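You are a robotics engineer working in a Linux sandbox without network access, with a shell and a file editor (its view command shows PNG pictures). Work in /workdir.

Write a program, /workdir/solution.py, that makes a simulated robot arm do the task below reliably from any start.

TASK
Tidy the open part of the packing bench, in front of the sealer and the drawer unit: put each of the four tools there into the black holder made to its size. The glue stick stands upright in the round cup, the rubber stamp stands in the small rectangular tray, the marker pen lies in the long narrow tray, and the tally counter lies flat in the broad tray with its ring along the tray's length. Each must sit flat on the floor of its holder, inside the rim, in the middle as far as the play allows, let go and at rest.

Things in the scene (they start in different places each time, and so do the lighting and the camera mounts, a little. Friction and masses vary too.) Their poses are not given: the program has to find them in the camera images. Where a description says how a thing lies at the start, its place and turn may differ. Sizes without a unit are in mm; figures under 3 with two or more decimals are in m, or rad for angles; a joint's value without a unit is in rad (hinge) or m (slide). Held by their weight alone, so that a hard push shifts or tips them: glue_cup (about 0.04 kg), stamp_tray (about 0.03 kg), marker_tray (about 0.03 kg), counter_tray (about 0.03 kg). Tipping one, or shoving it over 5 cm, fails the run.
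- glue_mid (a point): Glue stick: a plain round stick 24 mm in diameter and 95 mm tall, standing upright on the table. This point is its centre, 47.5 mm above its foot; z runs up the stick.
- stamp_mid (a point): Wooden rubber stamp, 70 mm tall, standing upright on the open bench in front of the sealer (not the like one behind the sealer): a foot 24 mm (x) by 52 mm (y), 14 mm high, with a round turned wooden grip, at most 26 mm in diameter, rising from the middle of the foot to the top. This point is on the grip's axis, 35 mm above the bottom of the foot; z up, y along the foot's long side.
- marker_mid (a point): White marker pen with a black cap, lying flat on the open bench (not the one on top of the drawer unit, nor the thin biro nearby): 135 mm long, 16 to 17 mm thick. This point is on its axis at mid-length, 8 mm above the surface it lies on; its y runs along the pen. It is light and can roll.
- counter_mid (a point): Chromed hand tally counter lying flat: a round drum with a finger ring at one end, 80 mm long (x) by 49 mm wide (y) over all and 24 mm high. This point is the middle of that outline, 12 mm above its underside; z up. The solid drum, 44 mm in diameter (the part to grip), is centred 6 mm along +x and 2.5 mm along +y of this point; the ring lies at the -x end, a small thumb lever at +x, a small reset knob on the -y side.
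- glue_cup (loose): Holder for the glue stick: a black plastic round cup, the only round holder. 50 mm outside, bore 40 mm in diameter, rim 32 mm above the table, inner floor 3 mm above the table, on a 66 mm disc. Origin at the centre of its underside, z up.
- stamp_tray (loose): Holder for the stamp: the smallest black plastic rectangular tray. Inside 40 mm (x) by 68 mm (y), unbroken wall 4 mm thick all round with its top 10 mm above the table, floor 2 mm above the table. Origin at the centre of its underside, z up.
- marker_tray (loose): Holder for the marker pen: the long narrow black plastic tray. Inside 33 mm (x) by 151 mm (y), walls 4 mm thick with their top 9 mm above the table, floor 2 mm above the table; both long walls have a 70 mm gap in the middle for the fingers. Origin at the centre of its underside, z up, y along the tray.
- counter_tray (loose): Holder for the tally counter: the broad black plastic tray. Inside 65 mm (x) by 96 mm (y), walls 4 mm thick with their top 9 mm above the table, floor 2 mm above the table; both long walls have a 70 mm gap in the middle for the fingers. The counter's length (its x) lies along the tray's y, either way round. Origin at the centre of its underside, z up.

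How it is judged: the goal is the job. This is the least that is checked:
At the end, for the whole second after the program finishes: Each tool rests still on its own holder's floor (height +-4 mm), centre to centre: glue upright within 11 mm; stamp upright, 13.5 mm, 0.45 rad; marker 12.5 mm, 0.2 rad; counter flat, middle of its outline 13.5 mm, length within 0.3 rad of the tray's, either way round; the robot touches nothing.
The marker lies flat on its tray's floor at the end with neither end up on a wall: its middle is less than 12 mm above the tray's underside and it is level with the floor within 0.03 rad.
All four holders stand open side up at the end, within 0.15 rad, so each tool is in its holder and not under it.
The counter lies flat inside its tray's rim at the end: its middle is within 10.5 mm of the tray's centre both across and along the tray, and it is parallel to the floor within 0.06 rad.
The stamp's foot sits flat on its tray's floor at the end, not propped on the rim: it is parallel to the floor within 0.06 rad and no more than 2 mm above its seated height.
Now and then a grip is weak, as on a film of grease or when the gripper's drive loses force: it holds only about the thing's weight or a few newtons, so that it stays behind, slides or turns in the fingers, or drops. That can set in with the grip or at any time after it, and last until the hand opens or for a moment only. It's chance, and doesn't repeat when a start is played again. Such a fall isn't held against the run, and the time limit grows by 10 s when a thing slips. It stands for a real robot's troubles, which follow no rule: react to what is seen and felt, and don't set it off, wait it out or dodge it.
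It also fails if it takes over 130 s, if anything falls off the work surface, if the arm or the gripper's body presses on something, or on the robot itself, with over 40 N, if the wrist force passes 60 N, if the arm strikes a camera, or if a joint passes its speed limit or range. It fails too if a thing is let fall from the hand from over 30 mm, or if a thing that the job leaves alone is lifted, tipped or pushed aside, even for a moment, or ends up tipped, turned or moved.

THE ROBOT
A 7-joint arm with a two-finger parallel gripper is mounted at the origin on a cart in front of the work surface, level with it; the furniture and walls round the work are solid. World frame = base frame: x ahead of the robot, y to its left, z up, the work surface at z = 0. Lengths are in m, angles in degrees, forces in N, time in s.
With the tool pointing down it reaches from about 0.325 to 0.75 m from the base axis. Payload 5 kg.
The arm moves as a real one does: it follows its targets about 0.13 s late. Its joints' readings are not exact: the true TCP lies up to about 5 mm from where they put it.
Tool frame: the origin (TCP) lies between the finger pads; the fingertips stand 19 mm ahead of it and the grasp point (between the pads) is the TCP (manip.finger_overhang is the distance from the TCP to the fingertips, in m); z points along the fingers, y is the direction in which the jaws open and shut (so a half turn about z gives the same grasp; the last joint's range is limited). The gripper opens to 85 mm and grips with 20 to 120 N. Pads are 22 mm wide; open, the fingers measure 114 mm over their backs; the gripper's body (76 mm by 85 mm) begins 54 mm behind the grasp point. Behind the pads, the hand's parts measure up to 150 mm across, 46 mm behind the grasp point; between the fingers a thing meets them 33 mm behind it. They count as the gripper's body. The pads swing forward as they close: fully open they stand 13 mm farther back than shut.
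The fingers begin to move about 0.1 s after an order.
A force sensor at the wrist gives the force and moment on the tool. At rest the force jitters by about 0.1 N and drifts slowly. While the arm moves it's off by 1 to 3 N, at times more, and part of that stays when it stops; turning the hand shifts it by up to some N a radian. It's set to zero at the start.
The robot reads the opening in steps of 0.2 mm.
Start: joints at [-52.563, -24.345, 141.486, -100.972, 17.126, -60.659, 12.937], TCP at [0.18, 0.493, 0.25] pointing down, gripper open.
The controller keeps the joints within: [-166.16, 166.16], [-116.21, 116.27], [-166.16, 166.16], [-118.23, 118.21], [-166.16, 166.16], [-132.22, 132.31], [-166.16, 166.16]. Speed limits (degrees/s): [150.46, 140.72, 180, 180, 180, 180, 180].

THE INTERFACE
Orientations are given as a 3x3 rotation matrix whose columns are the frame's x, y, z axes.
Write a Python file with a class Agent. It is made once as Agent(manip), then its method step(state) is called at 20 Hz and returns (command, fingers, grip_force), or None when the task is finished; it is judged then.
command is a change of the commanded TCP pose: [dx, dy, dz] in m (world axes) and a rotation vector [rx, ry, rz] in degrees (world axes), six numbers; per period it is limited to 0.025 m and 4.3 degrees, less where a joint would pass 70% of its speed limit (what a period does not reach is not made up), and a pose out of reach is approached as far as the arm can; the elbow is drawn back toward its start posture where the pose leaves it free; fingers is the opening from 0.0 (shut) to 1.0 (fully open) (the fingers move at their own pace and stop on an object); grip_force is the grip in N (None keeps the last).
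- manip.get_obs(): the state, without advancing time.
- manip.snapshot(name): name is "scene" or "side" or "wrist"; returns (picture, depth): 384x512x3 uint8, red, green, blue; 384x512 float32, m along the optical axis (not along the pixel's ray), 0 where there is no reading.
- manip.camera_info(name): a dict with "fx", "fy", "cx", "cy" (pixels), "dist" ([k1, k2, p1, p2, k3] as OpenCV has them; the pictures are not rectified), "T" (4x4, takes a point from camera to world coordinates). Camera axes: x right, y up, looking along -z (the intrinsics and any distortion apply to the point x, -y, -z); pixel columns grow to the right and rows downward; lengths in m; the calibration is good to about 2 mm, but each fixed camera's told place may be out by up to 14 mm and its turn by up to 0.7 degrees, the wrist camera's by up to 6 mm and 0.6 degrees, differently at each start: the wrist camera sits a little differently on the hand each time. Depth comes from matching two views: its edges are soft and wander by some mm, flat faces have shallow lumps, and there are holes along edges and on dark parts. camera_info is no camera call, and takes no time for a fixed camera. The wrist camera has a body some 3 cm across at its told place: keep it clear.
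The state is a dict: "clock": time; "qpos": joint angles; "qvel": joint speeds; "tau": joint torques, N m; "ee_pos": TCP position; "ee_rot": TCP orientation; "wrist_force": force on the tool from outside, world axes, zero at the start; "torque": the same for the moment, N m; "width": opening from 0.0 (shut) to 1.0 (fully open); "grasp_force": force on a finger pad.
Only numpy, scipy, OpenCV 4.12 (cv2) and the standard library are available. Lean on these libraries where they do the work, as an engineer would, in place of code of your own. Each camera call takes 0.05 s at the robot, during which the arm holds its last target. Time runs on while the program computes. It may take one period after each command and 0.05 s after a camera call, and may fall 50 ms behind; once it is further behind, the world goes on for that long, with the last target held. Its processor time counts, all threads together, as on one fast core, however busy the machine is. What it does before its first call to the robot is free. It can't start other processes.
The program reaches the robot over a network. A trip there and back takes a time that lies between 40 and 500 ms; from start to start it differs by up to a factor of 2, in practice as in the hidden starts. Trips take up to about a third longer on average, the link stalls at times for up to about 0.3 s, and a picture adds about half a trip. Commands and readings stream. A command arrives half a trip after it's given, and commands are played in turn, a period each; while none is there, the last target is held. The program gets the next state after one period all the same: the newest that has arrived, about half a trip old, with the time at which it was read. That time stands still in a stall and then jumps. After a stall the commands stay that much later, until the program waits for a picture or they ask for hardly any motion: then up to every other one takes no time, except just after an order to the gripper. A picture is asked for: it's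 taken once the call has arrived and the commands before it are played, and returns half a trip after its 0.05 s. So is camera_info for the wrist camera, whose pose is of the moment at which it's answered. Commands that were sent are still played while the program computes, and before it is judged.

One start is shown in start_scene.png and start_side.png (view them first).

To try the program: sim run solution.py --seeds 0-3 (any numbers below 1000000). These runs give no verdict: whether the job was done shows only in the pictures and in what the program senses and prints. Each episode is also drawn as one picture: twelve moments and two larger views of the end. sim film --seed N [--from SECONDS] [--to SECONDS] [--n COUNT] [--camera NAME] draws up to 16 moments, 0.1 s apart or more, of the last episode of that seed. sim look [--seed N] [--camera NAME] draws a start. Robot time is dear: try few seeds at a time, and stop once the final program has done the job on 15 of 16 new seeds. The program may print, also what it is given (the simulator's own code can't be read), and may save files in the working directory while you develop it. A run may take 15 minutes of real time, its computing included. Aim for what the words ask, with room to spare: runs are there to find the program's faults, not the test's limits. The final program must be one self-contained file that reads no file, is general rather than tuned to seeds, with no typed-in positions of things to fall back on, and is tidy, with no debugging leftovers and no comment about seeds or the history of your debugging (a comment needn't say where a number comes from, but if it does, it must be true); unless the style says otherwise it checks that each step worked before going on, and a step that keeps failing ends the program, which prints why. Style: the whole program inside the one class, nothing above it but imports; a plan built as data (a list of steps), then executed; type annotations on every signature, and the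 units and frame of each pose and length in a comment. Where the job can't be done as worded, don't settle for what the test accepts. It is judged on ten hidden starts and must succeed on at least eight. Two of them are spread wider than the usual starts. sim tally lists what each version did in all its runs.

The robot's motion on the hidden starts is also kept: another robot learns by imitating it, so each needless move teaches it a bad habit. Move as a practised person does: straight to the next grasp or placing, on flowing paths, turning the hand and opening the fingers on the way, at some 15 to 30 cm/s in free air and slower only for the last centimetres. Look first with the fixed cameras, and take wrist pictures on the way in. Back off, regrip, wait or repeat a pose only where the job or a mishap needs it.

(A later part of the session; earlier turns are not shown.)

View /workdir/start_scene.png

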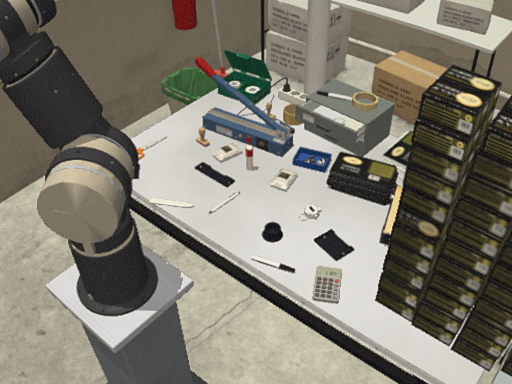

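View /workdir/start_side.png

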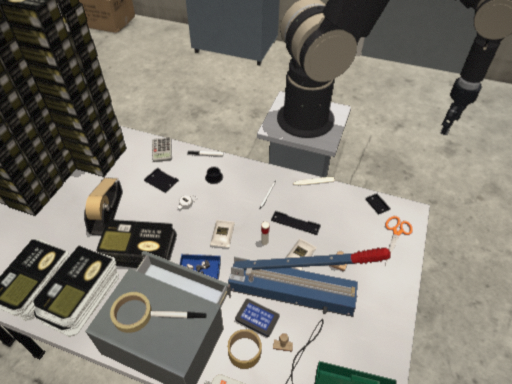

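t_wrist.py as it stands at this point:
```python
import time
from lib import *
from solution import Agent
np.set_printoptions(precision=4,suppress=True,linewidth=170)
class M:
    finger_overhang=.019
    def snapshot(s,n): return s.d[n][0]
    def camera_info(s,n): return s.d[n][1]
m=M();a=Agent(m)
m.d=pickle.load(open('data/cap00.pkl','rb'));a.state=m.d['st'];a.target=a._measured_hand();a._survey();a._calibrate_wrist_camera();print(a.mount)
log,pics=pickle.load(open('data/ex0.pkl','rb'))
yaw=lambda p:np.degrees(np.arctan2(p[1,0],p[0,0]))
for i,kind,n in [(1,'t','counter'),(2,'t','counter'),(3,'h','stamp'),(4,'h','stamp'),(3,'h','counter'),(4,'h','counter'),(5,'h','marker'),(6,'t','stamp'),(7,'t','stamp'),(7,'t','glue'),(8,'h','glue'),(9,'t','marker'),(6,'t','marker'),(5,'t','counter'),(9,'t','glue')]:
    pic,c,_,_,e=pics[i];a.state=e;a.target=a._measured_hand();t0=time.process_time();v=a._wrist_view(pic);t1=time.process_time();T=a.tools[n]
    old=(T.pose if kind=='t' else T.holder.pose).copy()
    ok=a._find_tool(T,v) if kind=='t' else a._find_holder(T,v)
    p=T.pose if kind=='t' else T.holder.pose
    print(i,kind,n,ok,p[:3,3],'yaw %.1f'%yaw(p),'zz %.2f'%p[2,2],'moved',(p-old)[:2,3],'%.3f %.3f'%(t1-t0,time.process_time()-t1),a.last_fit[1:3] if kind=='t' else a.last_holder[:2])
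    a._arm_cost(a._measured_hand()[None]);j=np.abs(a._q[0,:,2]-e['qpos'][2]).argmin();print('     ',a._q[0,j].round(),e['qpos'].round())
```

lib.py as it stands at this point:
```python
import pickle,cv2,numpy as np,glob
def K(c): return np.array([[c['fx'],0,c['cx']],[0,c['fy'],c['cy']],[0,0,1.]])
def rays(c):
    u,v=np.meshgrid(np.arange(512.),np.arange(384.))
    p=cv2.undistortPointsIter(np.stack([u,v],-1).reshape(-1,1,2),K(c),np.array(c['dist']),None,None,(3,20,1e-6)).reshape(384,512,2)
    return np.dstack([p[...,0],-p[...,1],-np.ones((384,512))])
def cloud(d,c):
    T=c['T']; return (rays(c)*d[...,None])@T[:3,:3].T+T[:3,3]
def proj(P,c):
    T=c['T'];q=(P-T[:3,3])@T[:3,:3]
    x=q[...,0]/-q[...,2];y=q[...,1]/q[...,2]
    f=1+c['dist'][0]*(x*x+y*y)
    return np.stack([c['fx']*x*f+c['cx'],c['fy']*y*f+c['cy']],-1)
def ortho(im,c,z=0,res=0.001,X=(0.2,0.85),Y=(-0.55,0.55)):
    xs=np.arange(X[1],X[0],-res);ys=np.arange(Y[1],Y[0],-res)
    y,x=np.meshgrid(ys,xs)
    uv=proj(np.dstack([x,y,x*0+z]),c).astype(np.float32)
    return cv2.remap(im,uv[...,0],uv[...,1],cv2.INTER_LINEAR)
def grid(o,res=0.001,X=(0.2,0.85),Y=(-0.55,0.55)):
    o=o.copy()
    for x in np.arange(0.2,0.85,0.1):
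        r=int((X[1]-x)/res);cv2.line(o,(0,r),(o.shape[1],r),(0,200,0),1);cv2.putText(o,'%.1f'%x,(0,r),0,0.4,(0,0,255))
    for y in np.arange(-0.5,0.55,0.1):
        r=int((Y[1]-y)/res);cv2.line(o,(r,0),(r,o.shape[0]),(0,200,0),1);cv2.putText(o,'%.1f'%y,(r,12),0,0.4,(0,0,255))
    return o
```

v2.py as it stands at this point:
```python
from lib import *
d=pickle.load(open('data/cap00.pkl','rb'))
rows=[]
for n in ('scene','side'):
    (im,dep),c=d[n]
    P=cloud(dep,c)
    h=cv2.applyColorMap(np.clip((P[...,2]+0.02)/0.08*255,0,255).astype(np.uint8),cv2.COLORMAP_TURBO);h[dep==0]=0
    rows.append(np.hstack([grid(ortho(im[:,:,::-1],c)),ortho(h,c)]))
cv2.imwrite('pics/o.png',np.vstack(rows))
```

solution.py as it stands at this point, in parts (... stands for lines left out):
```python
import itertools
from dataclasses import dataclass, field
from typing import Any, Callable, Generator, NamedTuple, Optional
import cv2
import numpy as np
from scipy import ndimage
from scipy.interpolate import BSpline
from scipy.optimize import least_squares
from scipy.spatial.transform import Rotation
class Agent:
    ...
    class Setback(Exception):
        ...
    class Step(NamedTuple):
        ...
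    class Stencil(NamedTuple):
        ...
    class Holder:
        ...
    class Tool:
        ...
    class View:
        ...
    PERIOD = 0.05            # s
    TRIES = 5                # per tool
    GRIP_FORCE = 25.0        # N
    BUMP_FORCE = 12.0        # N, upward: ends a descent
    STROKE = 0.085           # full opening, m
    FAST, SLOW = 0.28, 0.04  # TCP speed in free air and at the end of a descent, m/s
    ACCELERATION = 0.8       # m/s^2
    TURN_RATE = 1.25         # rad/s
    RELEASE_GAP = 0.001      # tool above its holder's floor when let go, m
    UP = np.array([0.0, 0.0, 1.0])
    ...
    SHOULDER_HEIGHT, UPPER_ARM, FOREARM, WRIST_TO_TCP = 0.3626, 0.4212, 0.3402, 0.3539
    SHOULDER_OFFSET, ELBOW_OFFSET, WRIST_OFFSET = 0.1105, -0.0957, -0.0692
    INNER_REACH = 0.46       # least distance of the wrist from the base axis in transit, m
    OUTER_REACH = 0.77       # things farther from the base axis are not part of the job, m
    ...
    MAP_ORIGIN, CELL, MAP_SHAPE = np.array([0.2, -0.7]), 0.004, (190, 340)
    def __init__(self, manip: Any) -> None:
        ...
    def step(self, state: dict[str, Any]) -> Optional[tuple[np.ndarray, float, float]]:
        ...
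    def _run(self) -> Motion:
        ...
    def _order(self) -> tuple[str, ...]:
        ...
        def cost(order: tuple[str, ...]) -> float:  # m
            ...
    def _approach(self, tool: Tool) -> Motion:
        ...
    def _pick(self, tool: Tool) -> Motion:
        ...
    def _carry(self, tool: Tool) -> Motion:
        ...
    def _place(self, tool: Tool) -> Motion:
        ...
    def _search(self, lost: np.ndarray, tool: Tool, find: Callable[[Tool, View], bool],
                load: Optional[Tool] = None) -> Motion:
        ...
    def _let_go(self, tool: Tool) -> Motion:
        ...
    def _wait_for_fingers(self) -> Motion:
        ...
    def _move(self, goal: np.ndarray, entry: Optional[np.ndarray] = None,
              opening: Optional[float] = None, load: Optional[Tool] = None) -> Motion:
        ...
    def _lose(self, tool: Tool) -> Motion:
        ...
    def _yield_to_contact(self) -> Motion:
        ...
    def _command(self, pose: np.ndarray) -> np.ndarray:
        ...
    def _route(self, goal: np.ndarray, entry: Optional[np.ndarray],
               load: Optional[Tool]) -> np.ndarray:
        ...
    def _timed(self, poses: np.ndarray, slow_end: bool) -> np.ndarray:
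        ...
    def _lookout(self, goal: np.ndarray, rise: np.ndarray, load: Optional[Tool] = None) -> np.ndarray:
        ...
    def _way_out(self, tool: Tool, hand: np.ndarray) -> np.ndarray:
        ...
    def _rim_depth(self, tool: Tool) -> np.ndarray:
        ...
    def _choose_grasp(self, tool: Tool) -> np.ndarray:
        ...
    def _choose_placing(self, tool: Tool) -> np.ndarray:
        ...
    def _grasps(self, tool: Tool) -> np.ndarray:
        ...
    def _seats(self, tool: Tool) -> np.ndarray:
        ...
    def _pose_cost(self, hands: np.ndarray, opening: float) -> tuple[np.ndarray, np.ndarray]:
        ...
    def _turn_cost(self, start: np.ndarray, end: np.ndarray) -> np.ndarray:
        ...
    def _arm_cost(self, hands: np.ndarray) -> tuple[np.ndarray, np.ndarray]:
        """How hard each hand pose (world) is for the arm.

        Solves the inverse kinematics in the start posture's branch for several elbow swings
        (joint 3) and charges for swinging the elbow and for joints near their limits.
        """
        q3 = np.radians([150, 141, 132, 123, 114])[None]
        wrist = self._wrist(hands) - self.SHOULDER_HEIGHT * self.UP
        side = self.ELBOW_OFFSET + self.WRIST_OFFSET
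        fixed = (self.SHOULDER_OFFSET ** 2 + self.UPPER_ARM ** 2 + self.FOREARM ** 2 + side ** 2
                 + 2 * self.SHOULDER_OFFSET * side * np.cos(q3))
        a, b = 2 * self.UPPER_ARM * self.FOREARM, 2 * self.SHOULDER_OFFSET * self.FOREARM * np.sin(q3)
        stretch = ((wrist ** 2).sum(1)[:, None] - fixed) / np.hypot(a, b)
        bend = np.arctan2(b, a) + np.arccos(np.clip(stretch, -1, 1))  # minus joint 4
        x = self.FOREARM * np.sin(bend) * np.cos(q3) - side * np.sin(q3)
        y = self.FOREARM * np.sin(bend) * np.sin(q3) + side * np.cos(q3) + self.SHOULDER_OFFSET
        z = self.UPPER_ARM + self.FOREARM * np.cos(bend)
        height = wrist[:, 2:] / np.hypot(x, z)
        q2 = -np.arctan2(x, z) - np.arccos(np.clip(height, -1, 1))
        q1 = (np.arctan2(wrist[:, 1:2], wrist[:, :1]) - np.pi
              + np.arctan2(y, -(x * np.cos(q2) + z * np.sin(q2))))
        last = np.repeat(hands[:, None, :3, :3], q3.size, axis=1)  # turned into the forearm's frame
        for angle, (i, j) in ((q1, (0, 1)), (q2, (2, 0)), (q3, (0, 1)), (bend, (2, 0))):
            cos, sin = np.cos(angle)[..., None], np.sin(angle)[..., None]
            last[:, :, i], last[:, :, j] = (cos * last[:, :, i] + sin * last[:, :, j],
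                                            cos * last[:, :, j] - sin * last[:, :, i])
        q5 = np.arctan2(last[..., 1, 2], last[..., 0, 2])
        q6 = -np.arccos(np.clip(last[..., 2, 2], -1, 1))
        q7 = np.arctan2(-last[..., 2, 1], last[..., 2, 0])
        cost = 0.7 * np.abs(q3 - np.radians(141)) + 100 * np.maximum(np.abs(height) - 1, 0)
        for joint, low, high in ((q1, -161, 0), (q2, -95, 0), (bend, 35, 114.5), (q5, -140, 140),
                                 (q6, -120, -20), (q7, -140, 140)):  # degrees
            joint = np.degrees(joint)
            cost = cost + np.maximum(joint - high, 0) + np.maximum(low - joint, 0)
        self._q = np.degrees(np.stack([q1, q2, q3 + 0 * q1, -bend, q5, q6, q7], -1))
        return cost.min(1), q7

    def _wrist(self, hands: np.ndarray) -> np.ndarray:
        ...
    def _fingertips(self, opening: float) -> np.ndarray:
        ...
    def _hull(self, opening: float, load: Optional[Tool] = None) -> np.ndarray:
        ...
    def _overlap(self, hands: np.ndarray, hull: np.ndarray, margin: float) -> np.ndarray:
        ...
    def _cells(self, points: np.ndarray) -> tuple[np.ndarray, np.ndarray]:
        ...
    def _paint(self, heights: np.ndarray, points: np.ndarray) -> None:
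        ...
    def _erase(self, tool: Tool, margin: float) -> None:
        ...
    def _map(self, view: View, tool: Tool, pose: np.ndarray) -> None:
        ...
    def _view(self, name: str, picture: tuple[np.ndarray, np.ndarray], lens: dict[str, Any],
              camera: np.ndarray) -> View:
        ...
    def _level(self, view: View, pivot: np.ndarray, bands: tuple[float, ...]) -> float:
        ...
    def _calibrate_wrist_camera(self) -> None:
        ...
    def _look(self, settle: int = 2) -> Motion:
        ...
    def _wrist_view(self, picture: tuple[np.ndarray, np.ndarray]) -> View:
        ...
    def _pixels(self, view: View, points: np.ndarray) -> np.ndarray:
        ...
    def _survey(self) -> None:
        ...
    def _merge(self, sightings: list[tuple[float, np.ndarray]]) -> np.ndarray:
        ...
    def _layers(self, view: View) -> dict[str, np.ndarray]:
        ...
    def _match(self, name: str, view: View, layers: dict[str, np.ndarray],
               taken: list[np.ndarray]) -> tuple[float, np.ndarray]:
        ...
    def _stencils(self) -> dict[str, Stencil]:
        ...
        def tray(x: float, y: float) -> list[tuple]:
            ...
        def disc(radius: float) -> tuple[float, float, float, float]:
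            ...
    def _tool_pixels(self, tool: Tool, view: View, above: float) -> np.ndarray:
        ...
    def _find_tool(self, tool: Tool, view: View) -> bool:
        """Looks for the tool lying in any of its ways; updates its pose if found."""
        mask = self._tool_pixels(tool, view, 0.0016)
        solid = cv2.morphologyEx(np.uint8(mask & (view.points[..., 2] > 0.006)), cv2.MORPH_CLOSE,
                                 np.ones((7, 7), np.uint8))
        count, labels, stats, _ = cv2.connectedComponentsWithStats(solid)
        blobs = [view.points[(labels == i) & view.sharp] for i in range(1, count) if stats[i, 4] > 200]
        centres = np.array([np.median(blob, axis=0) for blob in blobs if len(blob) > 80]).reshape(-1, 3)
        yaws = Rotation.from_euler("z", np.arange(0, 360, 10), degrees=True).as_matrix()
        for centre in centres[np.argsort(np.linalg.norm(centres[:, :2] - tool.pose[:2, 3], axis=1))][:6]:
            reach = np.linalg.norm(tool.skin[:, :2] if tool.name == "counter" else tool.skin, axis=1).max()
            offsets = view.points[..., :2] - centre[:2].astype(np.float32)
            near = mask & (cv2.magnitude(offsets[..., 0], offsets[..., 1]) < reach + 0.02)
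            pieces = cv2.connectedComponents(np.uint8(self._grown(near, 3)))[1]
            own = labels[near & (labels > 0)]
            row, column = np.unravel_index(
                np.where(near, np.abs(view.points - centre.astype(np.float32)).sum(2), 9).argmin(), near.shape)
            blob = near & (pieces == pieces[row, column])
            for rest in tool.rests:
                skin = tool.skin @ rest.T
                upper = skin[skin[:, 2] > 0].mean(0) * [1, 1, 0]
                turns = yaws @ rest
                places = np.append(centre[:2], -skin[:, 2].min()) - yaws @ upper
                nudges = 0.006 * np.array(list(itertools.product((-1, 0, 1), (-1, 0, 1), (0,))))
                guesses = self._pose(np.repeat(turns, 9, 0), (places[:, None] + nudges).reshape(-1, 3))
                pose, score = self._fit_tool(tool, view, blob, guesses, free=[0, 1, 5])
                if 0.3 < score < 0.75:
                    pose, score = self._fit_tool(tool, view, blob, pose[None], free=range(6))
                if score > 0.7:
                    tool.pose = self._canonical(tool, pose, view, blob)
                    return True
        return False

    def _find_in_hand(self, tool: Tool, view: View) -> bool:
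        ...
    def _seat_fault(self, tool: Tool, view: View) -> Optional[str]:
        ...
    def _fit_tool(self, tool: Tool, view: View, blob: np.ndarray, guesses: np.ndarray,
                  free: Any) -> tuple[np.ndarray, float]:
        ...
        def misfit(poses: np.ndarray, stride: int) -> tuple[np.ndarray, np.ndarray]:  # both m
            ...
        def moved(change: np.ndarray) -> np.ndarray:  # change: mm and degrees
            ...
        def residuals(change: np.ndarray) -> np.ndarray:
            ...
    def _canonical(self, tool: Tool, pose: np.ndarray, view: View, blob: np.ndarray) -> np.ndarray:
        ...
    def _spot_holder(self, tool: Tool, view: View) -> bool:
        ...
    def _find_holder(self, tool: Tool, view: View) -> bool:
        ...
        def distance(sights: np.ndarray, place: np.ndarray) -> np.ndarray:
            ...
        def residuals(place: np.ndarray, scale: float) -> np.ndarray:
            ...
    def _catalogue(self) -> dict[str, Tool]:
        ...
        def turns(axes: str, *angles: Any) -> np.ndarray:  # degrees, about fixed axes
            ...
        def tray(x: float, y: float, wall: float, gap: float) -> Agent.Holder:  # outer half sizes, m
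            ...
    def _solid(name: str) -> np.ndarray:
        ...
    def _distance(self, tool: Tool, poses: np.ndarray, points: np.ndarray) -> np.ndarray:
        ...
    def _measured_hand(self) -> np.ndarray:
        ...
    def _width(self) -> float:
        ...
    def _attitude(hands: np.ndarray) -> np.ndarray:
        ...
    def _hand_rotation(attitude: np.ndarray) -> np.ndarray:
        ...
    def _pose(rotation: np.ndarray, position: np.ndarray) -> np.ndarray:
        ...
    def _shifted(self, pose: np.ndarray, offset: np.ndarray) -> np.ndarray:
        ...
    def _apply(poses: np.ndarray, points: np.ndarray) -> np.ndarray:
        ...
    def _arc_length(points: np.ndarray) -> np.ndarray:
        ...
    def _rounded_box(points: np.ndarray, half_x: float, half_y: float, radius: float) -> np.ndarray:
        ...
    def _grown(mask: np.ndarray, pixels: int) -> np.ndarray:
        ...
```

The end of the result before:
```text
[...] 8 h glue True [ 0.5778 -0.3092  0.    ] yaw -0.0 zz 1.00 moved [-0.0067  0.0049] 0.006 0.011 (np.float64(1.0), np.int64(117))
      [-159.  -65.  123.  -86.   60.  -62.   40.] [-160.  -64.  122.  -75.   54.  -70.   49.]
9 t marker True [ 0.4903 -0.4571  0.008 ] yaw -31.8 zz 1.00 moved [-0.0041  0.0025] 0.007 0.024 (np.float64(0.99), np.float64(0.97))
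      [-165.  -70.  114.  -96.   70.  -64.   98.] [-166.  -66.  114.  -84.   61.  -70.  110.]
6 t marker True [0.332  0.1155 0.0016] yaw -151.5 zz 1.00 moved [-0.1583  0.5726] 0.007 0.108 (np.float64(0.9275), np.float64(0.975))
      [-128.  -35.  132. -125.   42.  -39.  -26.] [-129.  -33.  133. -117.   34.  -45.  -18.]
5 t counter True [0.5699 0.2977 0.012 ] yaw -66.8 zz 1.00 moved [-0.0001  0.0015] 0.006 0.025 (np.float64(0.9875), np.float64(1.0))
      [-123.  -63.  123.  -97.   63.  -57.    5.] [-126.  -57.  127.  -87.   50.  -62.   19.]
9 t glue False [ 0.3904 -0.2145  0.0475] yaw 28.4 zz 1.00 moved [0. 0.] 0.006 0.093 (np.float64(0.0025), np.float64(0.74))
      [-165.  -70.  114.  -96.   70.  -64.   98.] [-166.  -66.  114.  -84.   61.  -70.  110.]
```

```bash
cd /workdir; cat > p3.py <<'E'
s=open('solution.py').read()
a=s.index("        side = self.ELBOW_OFFSET + self.WRIST_OFFSET");b=s.index("        q6 = -np.arccos")
s=s[:a]+'''        q5 = np.radians(50)
        for _ in range(4):  # the wrist's offset turns with joint 5, so iterate on that joint
            side = self.ELBOW_OFFSET + self.WRIST_OFFSET * np.cos(q5)
            forearm = np.hypot(self.FOREARM, self.WRIST_OFFSET * np.sin(q5))
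            fixed = (self.SHOULDER_OFFSET ** 2 + self.UPPER_ARM ** 2 + forearm ** 2 + side ** 2
                     + 2 * self.SHOULDER_OFFSET * side * np.cos(q3))
            a, b = 2 * forearm * self.UPPER_ARM, 2 * forearm * self.SHOULDER_OFFSET * np.sin(q3)
            stretch = ((wrist ** 2).sum(1)[:, None] - fixed) / np.hypot(a, b)
            fold = np.arctan2(b, a) + np.arccos(np.clip(stretch, -1, 1))
            x = forearm * np.sin(fold) * np.cos(q3) - side * np.sin(q3)
            y = forearm * np.sin(fold) * np.sin(q3) + side * np.cos(q3) + self.SHOULDER_OFFSET
            z = self.UPPER_ARM + forearm * np.cos(fold)
            height = wrist[:, 2:] / np.hypot(x, z)
            q2 = -np.arctan2(x, z) - np.arccos(np.clip(height, -1, 1))
            q1 = (np.arctan2(wrist[:, 1:2], wrist[:, :1]) - np.pi
                  + np.arctan2(y, -(x * np.cos(q2) + z * np.sin(q2))))
            q4 = -fold - np.arctan2(self.WRIST_OFFSET * np.sin(q5), self.FOREARM)
            last = np.repeat(hands[:, None, :3, :3], q3.size, axis=1)  # into the forearm's frame
            for angle, (i, j) in ((q1, (0, 1)), (q2, (2, 0)), (q3, (0, 1)), (-q4, (2, 0))):
                cos, sin = np.cos(angle)[..., None], np.sin(angle)[..., None]
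                last[:, :, i], last[:, :, j] = (cos * last[:, :, i] + sin * last[:, :, j],
                                                cos * last[:, :, j] - sin * last[:, :, i])
            q5 = np.arctan2(last[..., 1, 2], last[..., 0, 2])
'''+s[b:]
s=s.replace("(bend, 35, 114.5)","(q4, -114.5, -30)").replace("-bend, q5","q4, q5")
s=s.replace("                if score > 0.7:\n","                if score > 0.7 and self._apply(pose, tool.skin)[:, 2].min() > -0.003:\n")
open('solution.py','w').write(s)
E
python3 p3.py; export OPENBLAS_NUM_THREADS=1; python3 t_wrist.py | grep -A0 '^   '
cat > devtail.py <<'E'


import pickle as _pk, time as _time, os as _os
_Base = Agent
class Agent(_Base):
    def __init__(s, manip):
        class M:
            finger_overhang = manip.finger_overhang
            def snapshot(_, n):
                r = manip.snapshot(n); s.pics.append((n, r, manip.get_obs())); return r
            def camera_info(_, n):
                r = manip.camera_info(n); s.infos[n] = r; return r
            def get_obs(_): return manip.get_obs()
        s.pics, s.infos, s.log, s.ev = [], {}, [], []
        np.set_printoptions(precision=1, suppress=True, linewidth=200)
        super().__init__(M())
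    def step(s, st):
        try: r = super().step(st)
        except Exception:
            import traceback; print(traceback.format_exc()); r = None
        s.log.append((st, s.target.copy(), s.opening, s.bench_z))
        if r is None:
            k = len(_os.listdir('/workdir/runs'))
            _pk.dump(dict(pics=s.pics, infos=s.infos, log=s.log, ev=s.ev), open('/workdir/runs/r%03d.pkl' % k, 'wb')); print('saved r%03d' % k)
        return r
    def _note(s, kind, tool):
        s.ev.append((kind, tool.name, len(s.pics) - 1, tool.pose.copy(), tool.holder.pose.copy(), s.held.copy(), s.bench_z, s.relief.copy(), s.target.copy()))
    def _p(s, *a): print('%5.1f' % s.state['clock'], *a)
    def _find_tool(s, tool, view):
        s._note('tool', tool); old = tool.pose.copy(); ok = super()._find_tool(tool, view)
        s._p('find', tool.name, ok, tool.pose[:3, 3] * 1000, 'moved', (tool.pose - old)[:2, 3] * 1000, 'zz %.2f' % tool.pose[2, 2], 'fit %.2f %.2f' % s.last_fit[1:3], 'lag', (view.hand - s.target)[:3, 3] * 1000); return ok
    def _find_in_hand(s, tool, view):
        s._note('hand', tool); old = s.held.copy(); ok = super()._find_in_hand(tool, view)
        s._p('  held', ok, (s.held - old)[:3, 3] * 1000, Rotation.from_matrix(s.held[:3, :3] @ old[:3, :3].T).as_rotvec(degrees=True), 'fit %.2f %.2f' % s.last_fit[1:3], 'w %.1f' % (s._width() * 1000), 'lag', (view.hand - s.target)[:3, 3] * 1000); return ok
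    def _find_holder(s, tool, view):
        s.last_holder = (0, 0); old = tool.holder.pose.copy(); ok = super()._find_holder(tool, view)
        s._p('  holder', ok, tool.holder.pose[:2, 3] * 1000, 'moved', (tool.holder.pose - old)[:2, 3] * 1000, '%.2f %d' % s.last_holder[:2]); return ok
    def _seat_fault(s, tool, view):
        s._note('seat', tool); s.last_seat = (0, np.zeros(3), 0, 0); r = super()._seat_fault(tool, view); a = s.last_seat
        s._p('  seat %.2f' % a[0], a[1] * 1000, 'tilt %.3f twist %.3f' % a[2:], 'lean %.0f' % np.degrees(np.arccos(-s.target[2, 2])), 'q', s.state['qpos'].round(), 'lag', (view.hand - s.target)[:3, 3] * 1000); return r
E
mkdir -p runs; cat > go.sh <<'E'
cd /workdir; cat solution.py devtail.py > dev.py; sim run dev.py --seeds $1
E
time bash go.sh 0-0
```

```text
      [-111.  -49.  150.  -80.   26.  -58.  -66.] [-114.  -46.  158.  -81.   19.  -57.  -61.]
--
      [-111.  -55.  150.  -82.   31.  -52. -120.] [-116.  -50.  162.  -82.   18.  -50. -110.]
--
      [ -90.  -38.  132. -117.   41.  -44.  -74.] [ -91.  -35.  135. -117.   38.  -42.  -70.]
--
      [-103.  -44.  123. -117.   52.  -49.  -31.] [-103.  -47.  120. -116.   55.  -51.  -34.]
--
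      [ -90.  -38.  132. -117.   41.  -44.  -74.] [ -91.  -35.  135. -117.   38.  -42.  -70.]
--
      [-103.  -44.  123. -117.   52.  -49.  -31.] [-103.  -47.  120. -116.   55.  -51.  -34.]
--
      [-125.  -60.  123.  -86.   54.  -64.   16.] [-126.  -57.  127.  -87.   50.  -62.   19.]
--
      [-129.  -33.  132. -117.   35.  -45.  -19.] [-129.  -33.  133. -117.   34.  -45.  -18.]
--
      [-138.  -48.  114. -118.   56.  -55.    5.] [-138.  -46.  115. -118.   54.  -53.    6.]
--
      [-138.  -48.  114. -118.   56.  -55.    5.] [-138.  -46.  115. -118.   54.  -53.    6.]
--
      [-160.  -63.  123.  -75.   53.  -69.   49.] [-160.  -64.  122.  -75.   54.  -70.   49.]
--
      [-166.  -66.  114.  -84.   61.  -69.  110.] [-166.  -66.  114.  -84.   61.  -70.  110.]
--
      [-129.  -33.  132. -117.   35.  -45.  -19.] [-129.  -33.  133. -117.   34.  -45.  -18.]
--
      [-125.  -60.  123.  -86.   54.  -64.   16.] [-126.  -57.  127.  -87.   50.  -62.   19.]
--
      [-166.  -66.  114.  -84.   61.  -69.  110.] [-166.  -66.  114.  -84.   61.  -70.  110.]
seed 0: ran (34.09 s, 0.68 s of it while the program computed)
  peaks (forces smoothed over 0.04 s; joint_speed as a share of its limit): {'wrist_N': 9.96, 'joint_speed': 0.39}
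  printed:
      3.1 find counter True [570.4 298.1  12. ] moved [ 0.6 31.4] zz 1.00 fit 0.99 1.00 lag [-0.4  0.9  1.2]
      6.6   held True [-2.5  0.4  2.8] [ 0.3 -0.1  2. ] fit 1.00 1.00 w 41.2 lag [ 0.1  0.2 -0.5]
      6.6   holder True [462.3  76.5] moved [-5.7  5.8] 1.00 133
      8.1   seat 1.00 [ 0.6  0.9 -0. ] tilt 0.002 twist 0.025 lean 0 q [-123.  -43.  161. -117.   33.  -24.  -74.] lag [0.1 0.2 0.3]
     10.4 find glue True [ 390.8 -214.2   47.5] moved [-23.5  -9.3] zz 1.00 fit 0.99 1.00 lag [0.4 1.2 0.4]
     14.5   held True [-0.6  0.1  0.7] [ 0.1 -0.5  4.8] fit 1.00 1.00 w 23.7 lag [0.7 0.7 2.3]
     14.5   holder True [ 578.7 -309.1] moved [-5.7  4.9] 0.99 107
     16.1   seat 1.00 [ 1.3  0.9 -0.9] tilt 0.011 twist 0.000 lean 5 q [-164.  -60.  144.  -77.   33.  -55.  -90.] lag [0.2 0.1 0.3]
     18.0 find marker True [ 490.8 -457.1    8. ] moved [-3.6  2.4] zz 1.00 fit 1.00 0.99 lag [1.8 0.4 2.6]
     22.1   held True [-0.7  0.2  2.3] [-0.7 -0.7  0.6] fit 1.00 1.00 w 11.4 lag [-0.3 -0.2  1.1]
     22.1   holder True [639.6  25.3] moved [-1.8  8.5] 1.00 180
     24.0   seat 0.99 [-0.6  1.7 -1.3] tilt 0.003 twist 0.012 lean 14 q [-135.  -67.  151.  -69.   22.  -62.  -48.] lag [0.1 0.1 0.3]
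     26.1 find stamp True [ 458.5 -128.8   35. ] moved [-7.2  4.5] zz 1.00 fit 1.00 1.00 lag [0.6 0.5 0.3]
     30.4   held True [ 2.3  0.4 -2.7] [-1.3  0.9  1.3] fit 1.00 1.00 w 23.5 lag [ 0.6 -1.2  0.4]
     30.4   holder True [404.9 207. ] moved [-5.2  7.3] 1.00 105
     31.8   seat 1.00 [-0.1  0.5 -0.1] tilt 0.006 twist 0.010 lean 6 q [ -93.  -52.  139. -114.   51.  -41.  -67.] lag [0.  0.5 0.4]
    All four tools are in their holders.
    saved r000
seed 0 drawn, picture: /workdir/pics/film_14_0.png
1 run

real	0m42.920s
user	0m0.021s
sys	0m0.025s
```

View /workdir/pics/film_14_0.png

```bash
cd /workdir; cat > show.py <<'E'
import sys
from lib import *
np.set_printoptions(precision=1,suppress=True,linewidth=200)
d=pickle.load(open('runs/r%03d.pkl'%int(sys.argv[1]),'rb'))
ims=[]
for n,(im,dep),st in d['pics'][3:]:
    o=((im[:,:,::-1]/255.)**.7*255).astype(np.uint8);cv2.putText(o,'%s %.1f'%(n,st['clock']),(5,20),0,.6,(0,255,255));ims.append(o)
while len(ims)%3: ims.append(ims[0]*0)
cv2.imwrite('pics/o.png',np.vstack([np.hstack(ims[i:i+3]) for i in range(0,len(ims),3)]))
L=d['log'];t=np.array([l[0]['clock'] for l in L]);P=np.array([l[0]['ee_pos'] for l in L]);F=np.array([l[0]['wrist_force'] for l in L])
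W=1800;o=np.full((1000,W,3),255,np.uint8);X=lambda t:(t/L[-1][0]['clock']*(W-20)).astype(int)
def pl(y,y0,sc,c): cv2.line(o,(0,y0),(W,y0),(200,200,200));cv2.polylines(o,[np.c_[X(t),(y0-y*sc).astype(int)]],False,c)
v=np.r_[0,np.linalg.norm(np.diff(P,axis=0),axis=1)/np.maximum(np.diff(t),.04)]
pl(P[:,2],260,1000,(255,0,0));pl(v,260,600,(0,0,255));pl(F[:,2],360,8,(0,0,0));pl(np.array([l[0]['width'] for l in L]),520,100,(0,150,0));pl(np.array([l[0]['grasp_force'] for l in L]),520,3,(200,0,200))
for s in range(0,int(t[-1]),2): cv2.putText(o,str(s),(int(X(np.array(s))),275),0,.4,(0,0,0))
cv2.polylines(o,[np.c_[500-P[:,1]*900,1200-P[:,0]*900].astype(int)],False,(0,0,0));cv2.polylines(o,[np.c_[1400-P[:,1]*800,950-P[:,2]*1200].astype(int)],False,(0,0,0))
cv2.imwrite('pics/p.png',o)
if len(sys.argv)>2:
    for l in L:
        s=l[0]
        if float(sys.argv[2])<=s['clock']<=float(sys.argv[3]): print('%.2f'%s['clock'],(s['ee_pos']-[0,0,l[3]])*1000,l[1][:3,3]*1000,'w %.1f/%.0f g %.1f'%(s['width']*85,l[2]*1000,s['grasp_force']),s['wrist_force'],s['qpos'].round())
E
python3 show.py 0 18.5 20.6
```

View /workdir/pics/o.png

View /workdir/pics/p.png

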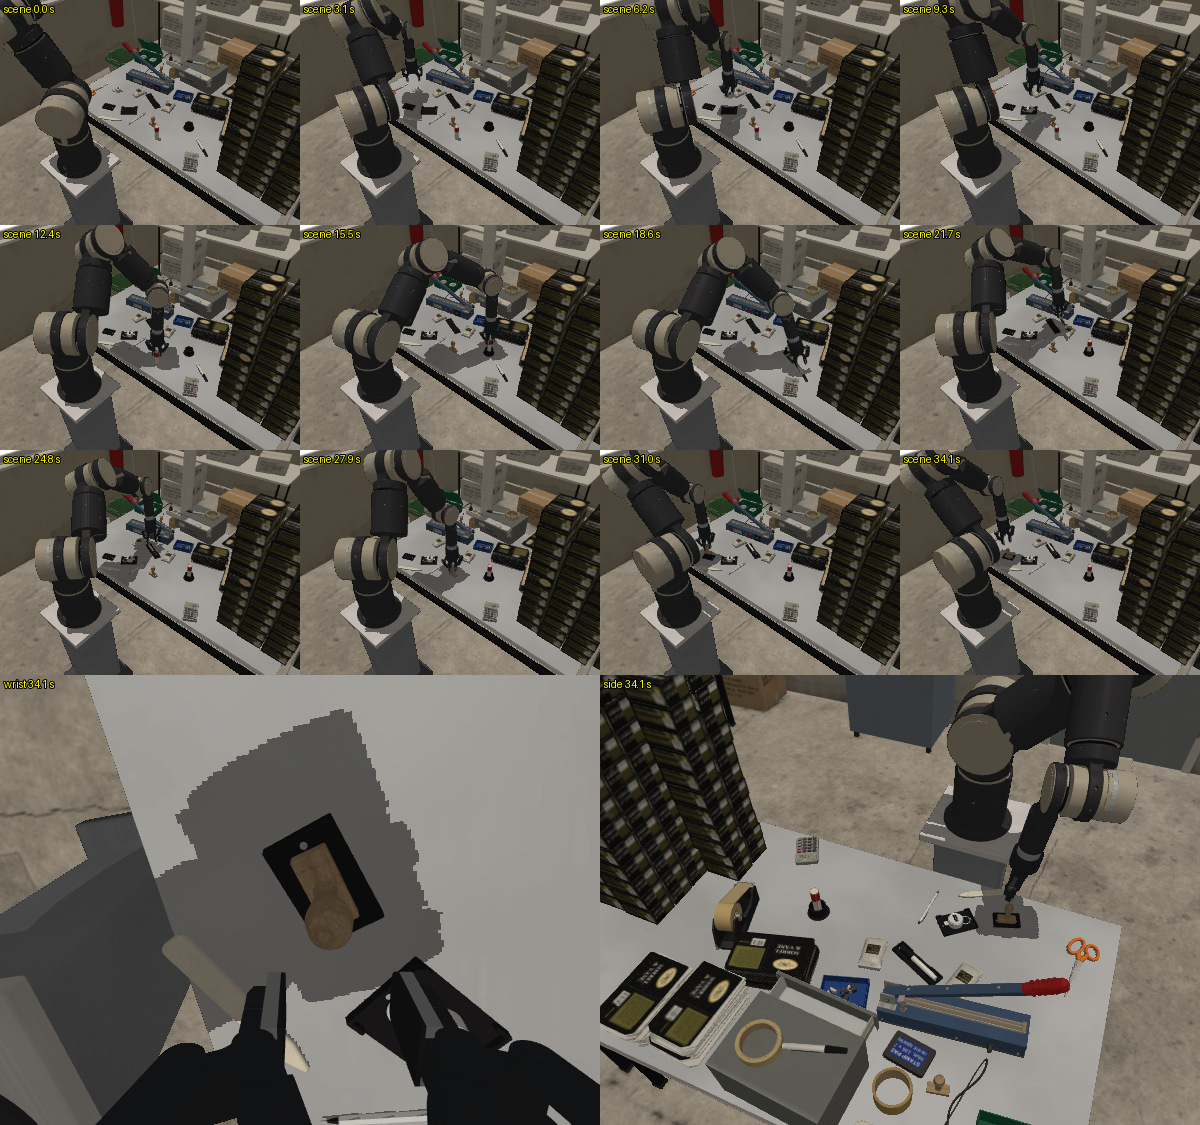

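```text
18.50 [ 492.9 -441.6   91.4] [ 489.1 -446.8   50.8] w 38.5/38 g 0.0 [ 1.2 -1.6 -2.7] [-160.  -60.  135. -100.   32.  -28.  -90.]
18.55 [ 491.8 -442.4   82.6] [ 489.2 -447.4   45.4] w 38.5/38 g 0.0 [ 0.9 -1.  -1.9] [-161.  -60.  137. -100.   32.  -28.  -90.]
18.59 [ 490.7 -443.3   74.7] [ 489.3 -447.9   41. ] w 38.5/38 g 0.0 [ 0.9 -0.6 -2.2] [-162.  -60.  138. -100.   33.  -27.  -90.]
18.65 [ 488.8 -444.9   64.2] [ 489.4 -448.4   37.4] w 38.5/38 g 0.0 [ 1.5 -0.7 -4.1] [-163.  -61.  139.  -99.   34.  -26.  -91.]
18.70 [ 487.3 -446.5   56.4] [ 489.5 -448.9   34.5] w 38.5/38 g 0.0 [ 2.5 -1.9 -3.6] [-164.  -61.  140.  -99.   34.  -26.  -91.]
18.75 [ 486.3 -448.2   50.1] [ 489.5 -449.2   32.1] w 38.5/38 g 0.0 [ 2.  -2.  -2.4] [-165.  -62.  140.  -99.   35.  -25.  -92.]
18.80 [ 485.9 -449.8   45.2] [ 489.6 -449.6   30. ] w 38.5/38 g 0.0 [ 1.8 -0.7 -2.4] [-165.  -62.  140.  -98.   36.  -25.  -92.]
18.85 [ 486.2 -450.6   41. ] [ 489.6 -449.9   28.4] w 38.5/38 g 0.0 [ 1.8 -1.3 -3. ] [-165.  -63.  141.  -98.   36.  -25.  -92.]
18.90 [ 486.9 -450.6   37.3] [ 489.6 -450.    27.5] w 38.5/38 g 0.0 [ 2.6 -1.6 -2.9] [-165.  -63.  141.  -98.   37.  -25.  -93.]
18.95 [ 487.7 -450.1   34. ] [ 489.6 -450.1   27.2] w 38.5/38 g 0.0 [ 2.5 -1.  -3.2] [-165.  -64.  141.  -98.   37.  -25.  -93.]
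18.99 [ 488.3 -449.7   31.7] [ 489.6 -450.1   27.2] w 38.5/0 g 0.0 [ 2.1 -1.9 -3.3] [-165.  -64.  141.  -98.   38.  -24.  -93.]
19.04 [ 488.9 -449.3   29.5] [ 489.6 -450.1   27.2] w 38.5/0 g 0.0 [ 2.  -1.7 -2.8] [-165.  -64.  141.  -98.   38.  -24.  -94.]
19.10 [ 489.5 -449.    27.9] [ 489.6 -450.1   27.2] w 38.5/0 g 0.0 [ 2.3 -1.3 -2.6] [-165.  -64.  141.  -97.   38.  -24.  -94.]
19.15 [ 490.  -448.8   27.2] [ 489.6 -450.1   27.2] w 38.5/0 g 0.0 [ 2.3 -1.4 -2.7] [-165.  -65.  141.  -97.   39.  -24.  -94.]
19.20 [ 490.3 -448.8   27.1] [ 489.6 -450.1   27.2] w 37.0/0 g 0.0 [ 2.1 -1.2 -2.5] [-165.  -65.  141.  -97.   39.  -24.  -94.]
19.24 [ 490.4 -448.9   27.2] [ 489.6 -450.1   27.2] w 31.4/0 g 0.0 [ 1.8 -0.9 -2.6] [-165.  -64.  141.  -97.   39.  -24.  -94.]
19.30 [ 490.5 -449.1   27.5] [ 489.6 -450.1   27.2] w 22.9/0 g 0.0 [ 1.7 -1.1 -2.7] [-165.  -64.  141.  -97.   39.  -24.  -94.]
19.35 [ 490.5 -449.3   27.8] [ 489.6 -450.1   27.2] w 15.4/0 g 0.0 [ 2.  -1.4 -3.1] [-165.  -64.  141.  -97.   39.  -24.  -94.]
19.40 [ 490.6 -449.5   28.1] [ 489.6 -450.1   27.2] w 11.4/0 g 23.5 [ 1.8 -1.6 -3.3] [-165.  -64.  141.  -97.   39.  -24.  -94.]
19.45 [ 490.5 -449.6   28.1] [ 489.6 -450.1   27.6] w 11.4/0 g 23.4 [ 1.8 -1.2 -2.9] [-165.  -64.  141.  -97.   39.  -24.  -94.]
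19.50 [ 490.4 -449.8   28.1] [ 489.7 -450.1   29. ] w 11.4/0 g 23.5 [ 2.  -1.2 -2.9] [-165.  -64.  141.  -97.   39.  -24.  -94.]
19.55 [ 490.3 -449.8   28.1] [ 489.7 -450.    32. ] w 11.4/0 g 23.5 [ 2.1 -1.2 -3.1] [-165.  -64.  141.  -97.   39.  -24.  -94.]
19.60 [ 490.3 -449.9   28.1] [ 489.7 -449.8   36.9] w 11.4/0 g 23.5 [ 2.4 -1.  -2.9] [-165.  -64.  141.  -97.   39.  -24.  -94.]
19.65 [ 490.3 -449.9   28. ] [ 489.9 -449.4   43.9] w 11.4/0 g 23.5 [ 2.2 -1.  -2.8] [-165.  -64.  141.  -97.   39.  -24.  -94.]
19.70 [ 490.2 -449.9   28.1] [ 490.1 -448.8   52.9] w 11.4/0 g 23.5 [ 2.6 -1.2 -3.4] [-165.  -64.  141.  -97.   39.  -24.  -94.]
19.74 [ 489.8 -449.9   28.7] [ 490.4 -447.9   63.8] w 11.4/0 g 23.5 [ 1.9 -1.1 -3.4] [-165.  -64.  141.  -97.   39.  -24.  -94.]
19.79 [ 488.9 -450.1   30.7] [ 490.8 -446.6   76.4] w 11.4/0 g 23.5 [ 1.9 -1.2 -4. ] [-165.  -64.  140.  -97.   39.  -25.  -94.]
19.84 [ 487.9 -450.5   34.9] [ 491.3 -445.1   90. ] w 11.4/0 g 23.5 [ 1.3 -2.  -4.8] [-165.  -64.  140.  -97.   38.  -25.  -94.]
19.90 [ 487.1 -450.4   42.6] [ 492.1 -442.7  103.7] w 11.4/0 g 23.5 [ 0.5 -2.2 -3.8] [-165.  -63.  139.  -98.   38.  -26.  -94.]
19.95 [ 487.3 -449.9   51.9] [ 493.5 -438.3  116.6] w 11.4/0 g 23.5 [ 1.5 -2.8 -3.6] [-164.  -62.  139.  -98.   38.  -27.  -94.]
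20.00 [ 487.8 -448.8   63. ] [ 495.9 -431.1  127.7] w 11.4/0 g 23.5 [ 2.4 -1.2 -4.5] [-164.  -61.  138.  -98.   37.  -28.  -94.]
20.05 [ 488.5 -447.3   75.8] [ 499.1 -421.2  136.6] w 11.4/0 g 23.5 [ 1.6 -2.6 -4.8] [-163.  -60.  137.  -98.   37.  -30.  -94.]
20.09 [ 489.5 -445.8   87.2] [ 502.9 -409.6  143.1] w 11.4/0 g 23.5 [ 3.  -2.6 -3.8] [-163.  -59.  136.  -97.   36.  -31.  -94.]
20.15 [ 491.3 -442.9  103.7] [ 507.  -397.1  147.7] w 11.4/0 g 23.5 [ 2.4 -3.5 -1.8] [-162.  -58.  134.  -97.   35.  -34.  -93.]
20.20 [ 493.1 -438.8  117.1] [ 511.2 -384.2  150.9] w 11.4/0 g 23.5 [ 1.6 -2.8 -1.7] [-161.  -57.  133.  -97.   35.  -35.  -93.]
20.25 [ 495.4 -432.4  129. ] [ 515.5 -371.1  153.1] w 11.4/0 g 23.5 [ 1.4 -2.5 -2.2] [-160.  -56.  132.  -97.   34.  -37.  -92.]
20.30 [ 498.6 -423.5  138.6] [ 519.8 -357.8  154.4] w 11.4/0 g 23.5 [ 1.9 -1.6 -1.5] [-159.  -55.  131.  -97.   34.  -39.  -92.]
20.35 [ 502.6 -412.2  145.9] [ 524.2 -344.6  155. ] w 11.4/0 g 23.5 [ 1.1 -2.2 -2.2] [-157.  -55.  130.  -97.   33.  -40.  -91.]
20.39 [ 506.4 -401.7  150.1] [ 528.5 -331.3  155.3] w 11.4/0 g 23.5 [ 2.1 -0.8 -1.4] [-156.  -55.  129.  -97.   33.  -41.  -90.]
20.44 [ 511.2 -388.1  153.5] [ 532.9 -318.   155.3] w 11.4/0 g 23.5 [ 1.8 -0.3 -1.2] [-154.  -54.  129.  -97.   33.  -42.  -89.]
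20.49 [ 515.8 -374.2  155.4] [ 537.3 -304.6  155.3] w 11.4/0 g 23.5 [ 0.3 -1.4 -2.7] [-153.  -54.  128.  -96.   33.  -43.  -88.]
20.55 [ 521.1 -358.1  156.5] [ 541.6 -291.3  155.3] w 11.4/0 g 23.5 [ 1.7 -1.7 -2.9] [-151.  -55.  128.  -96.   32.  -44.  -87.]
20.60 [ 525.4 -344.5  156.9] [ 546.  -278.   155.3] w 11.4/0 g 23.5 [ 3.2 -1.5 -2.9] [-150.  -55.  128.  -96.   32.  -45.  -86.]
```

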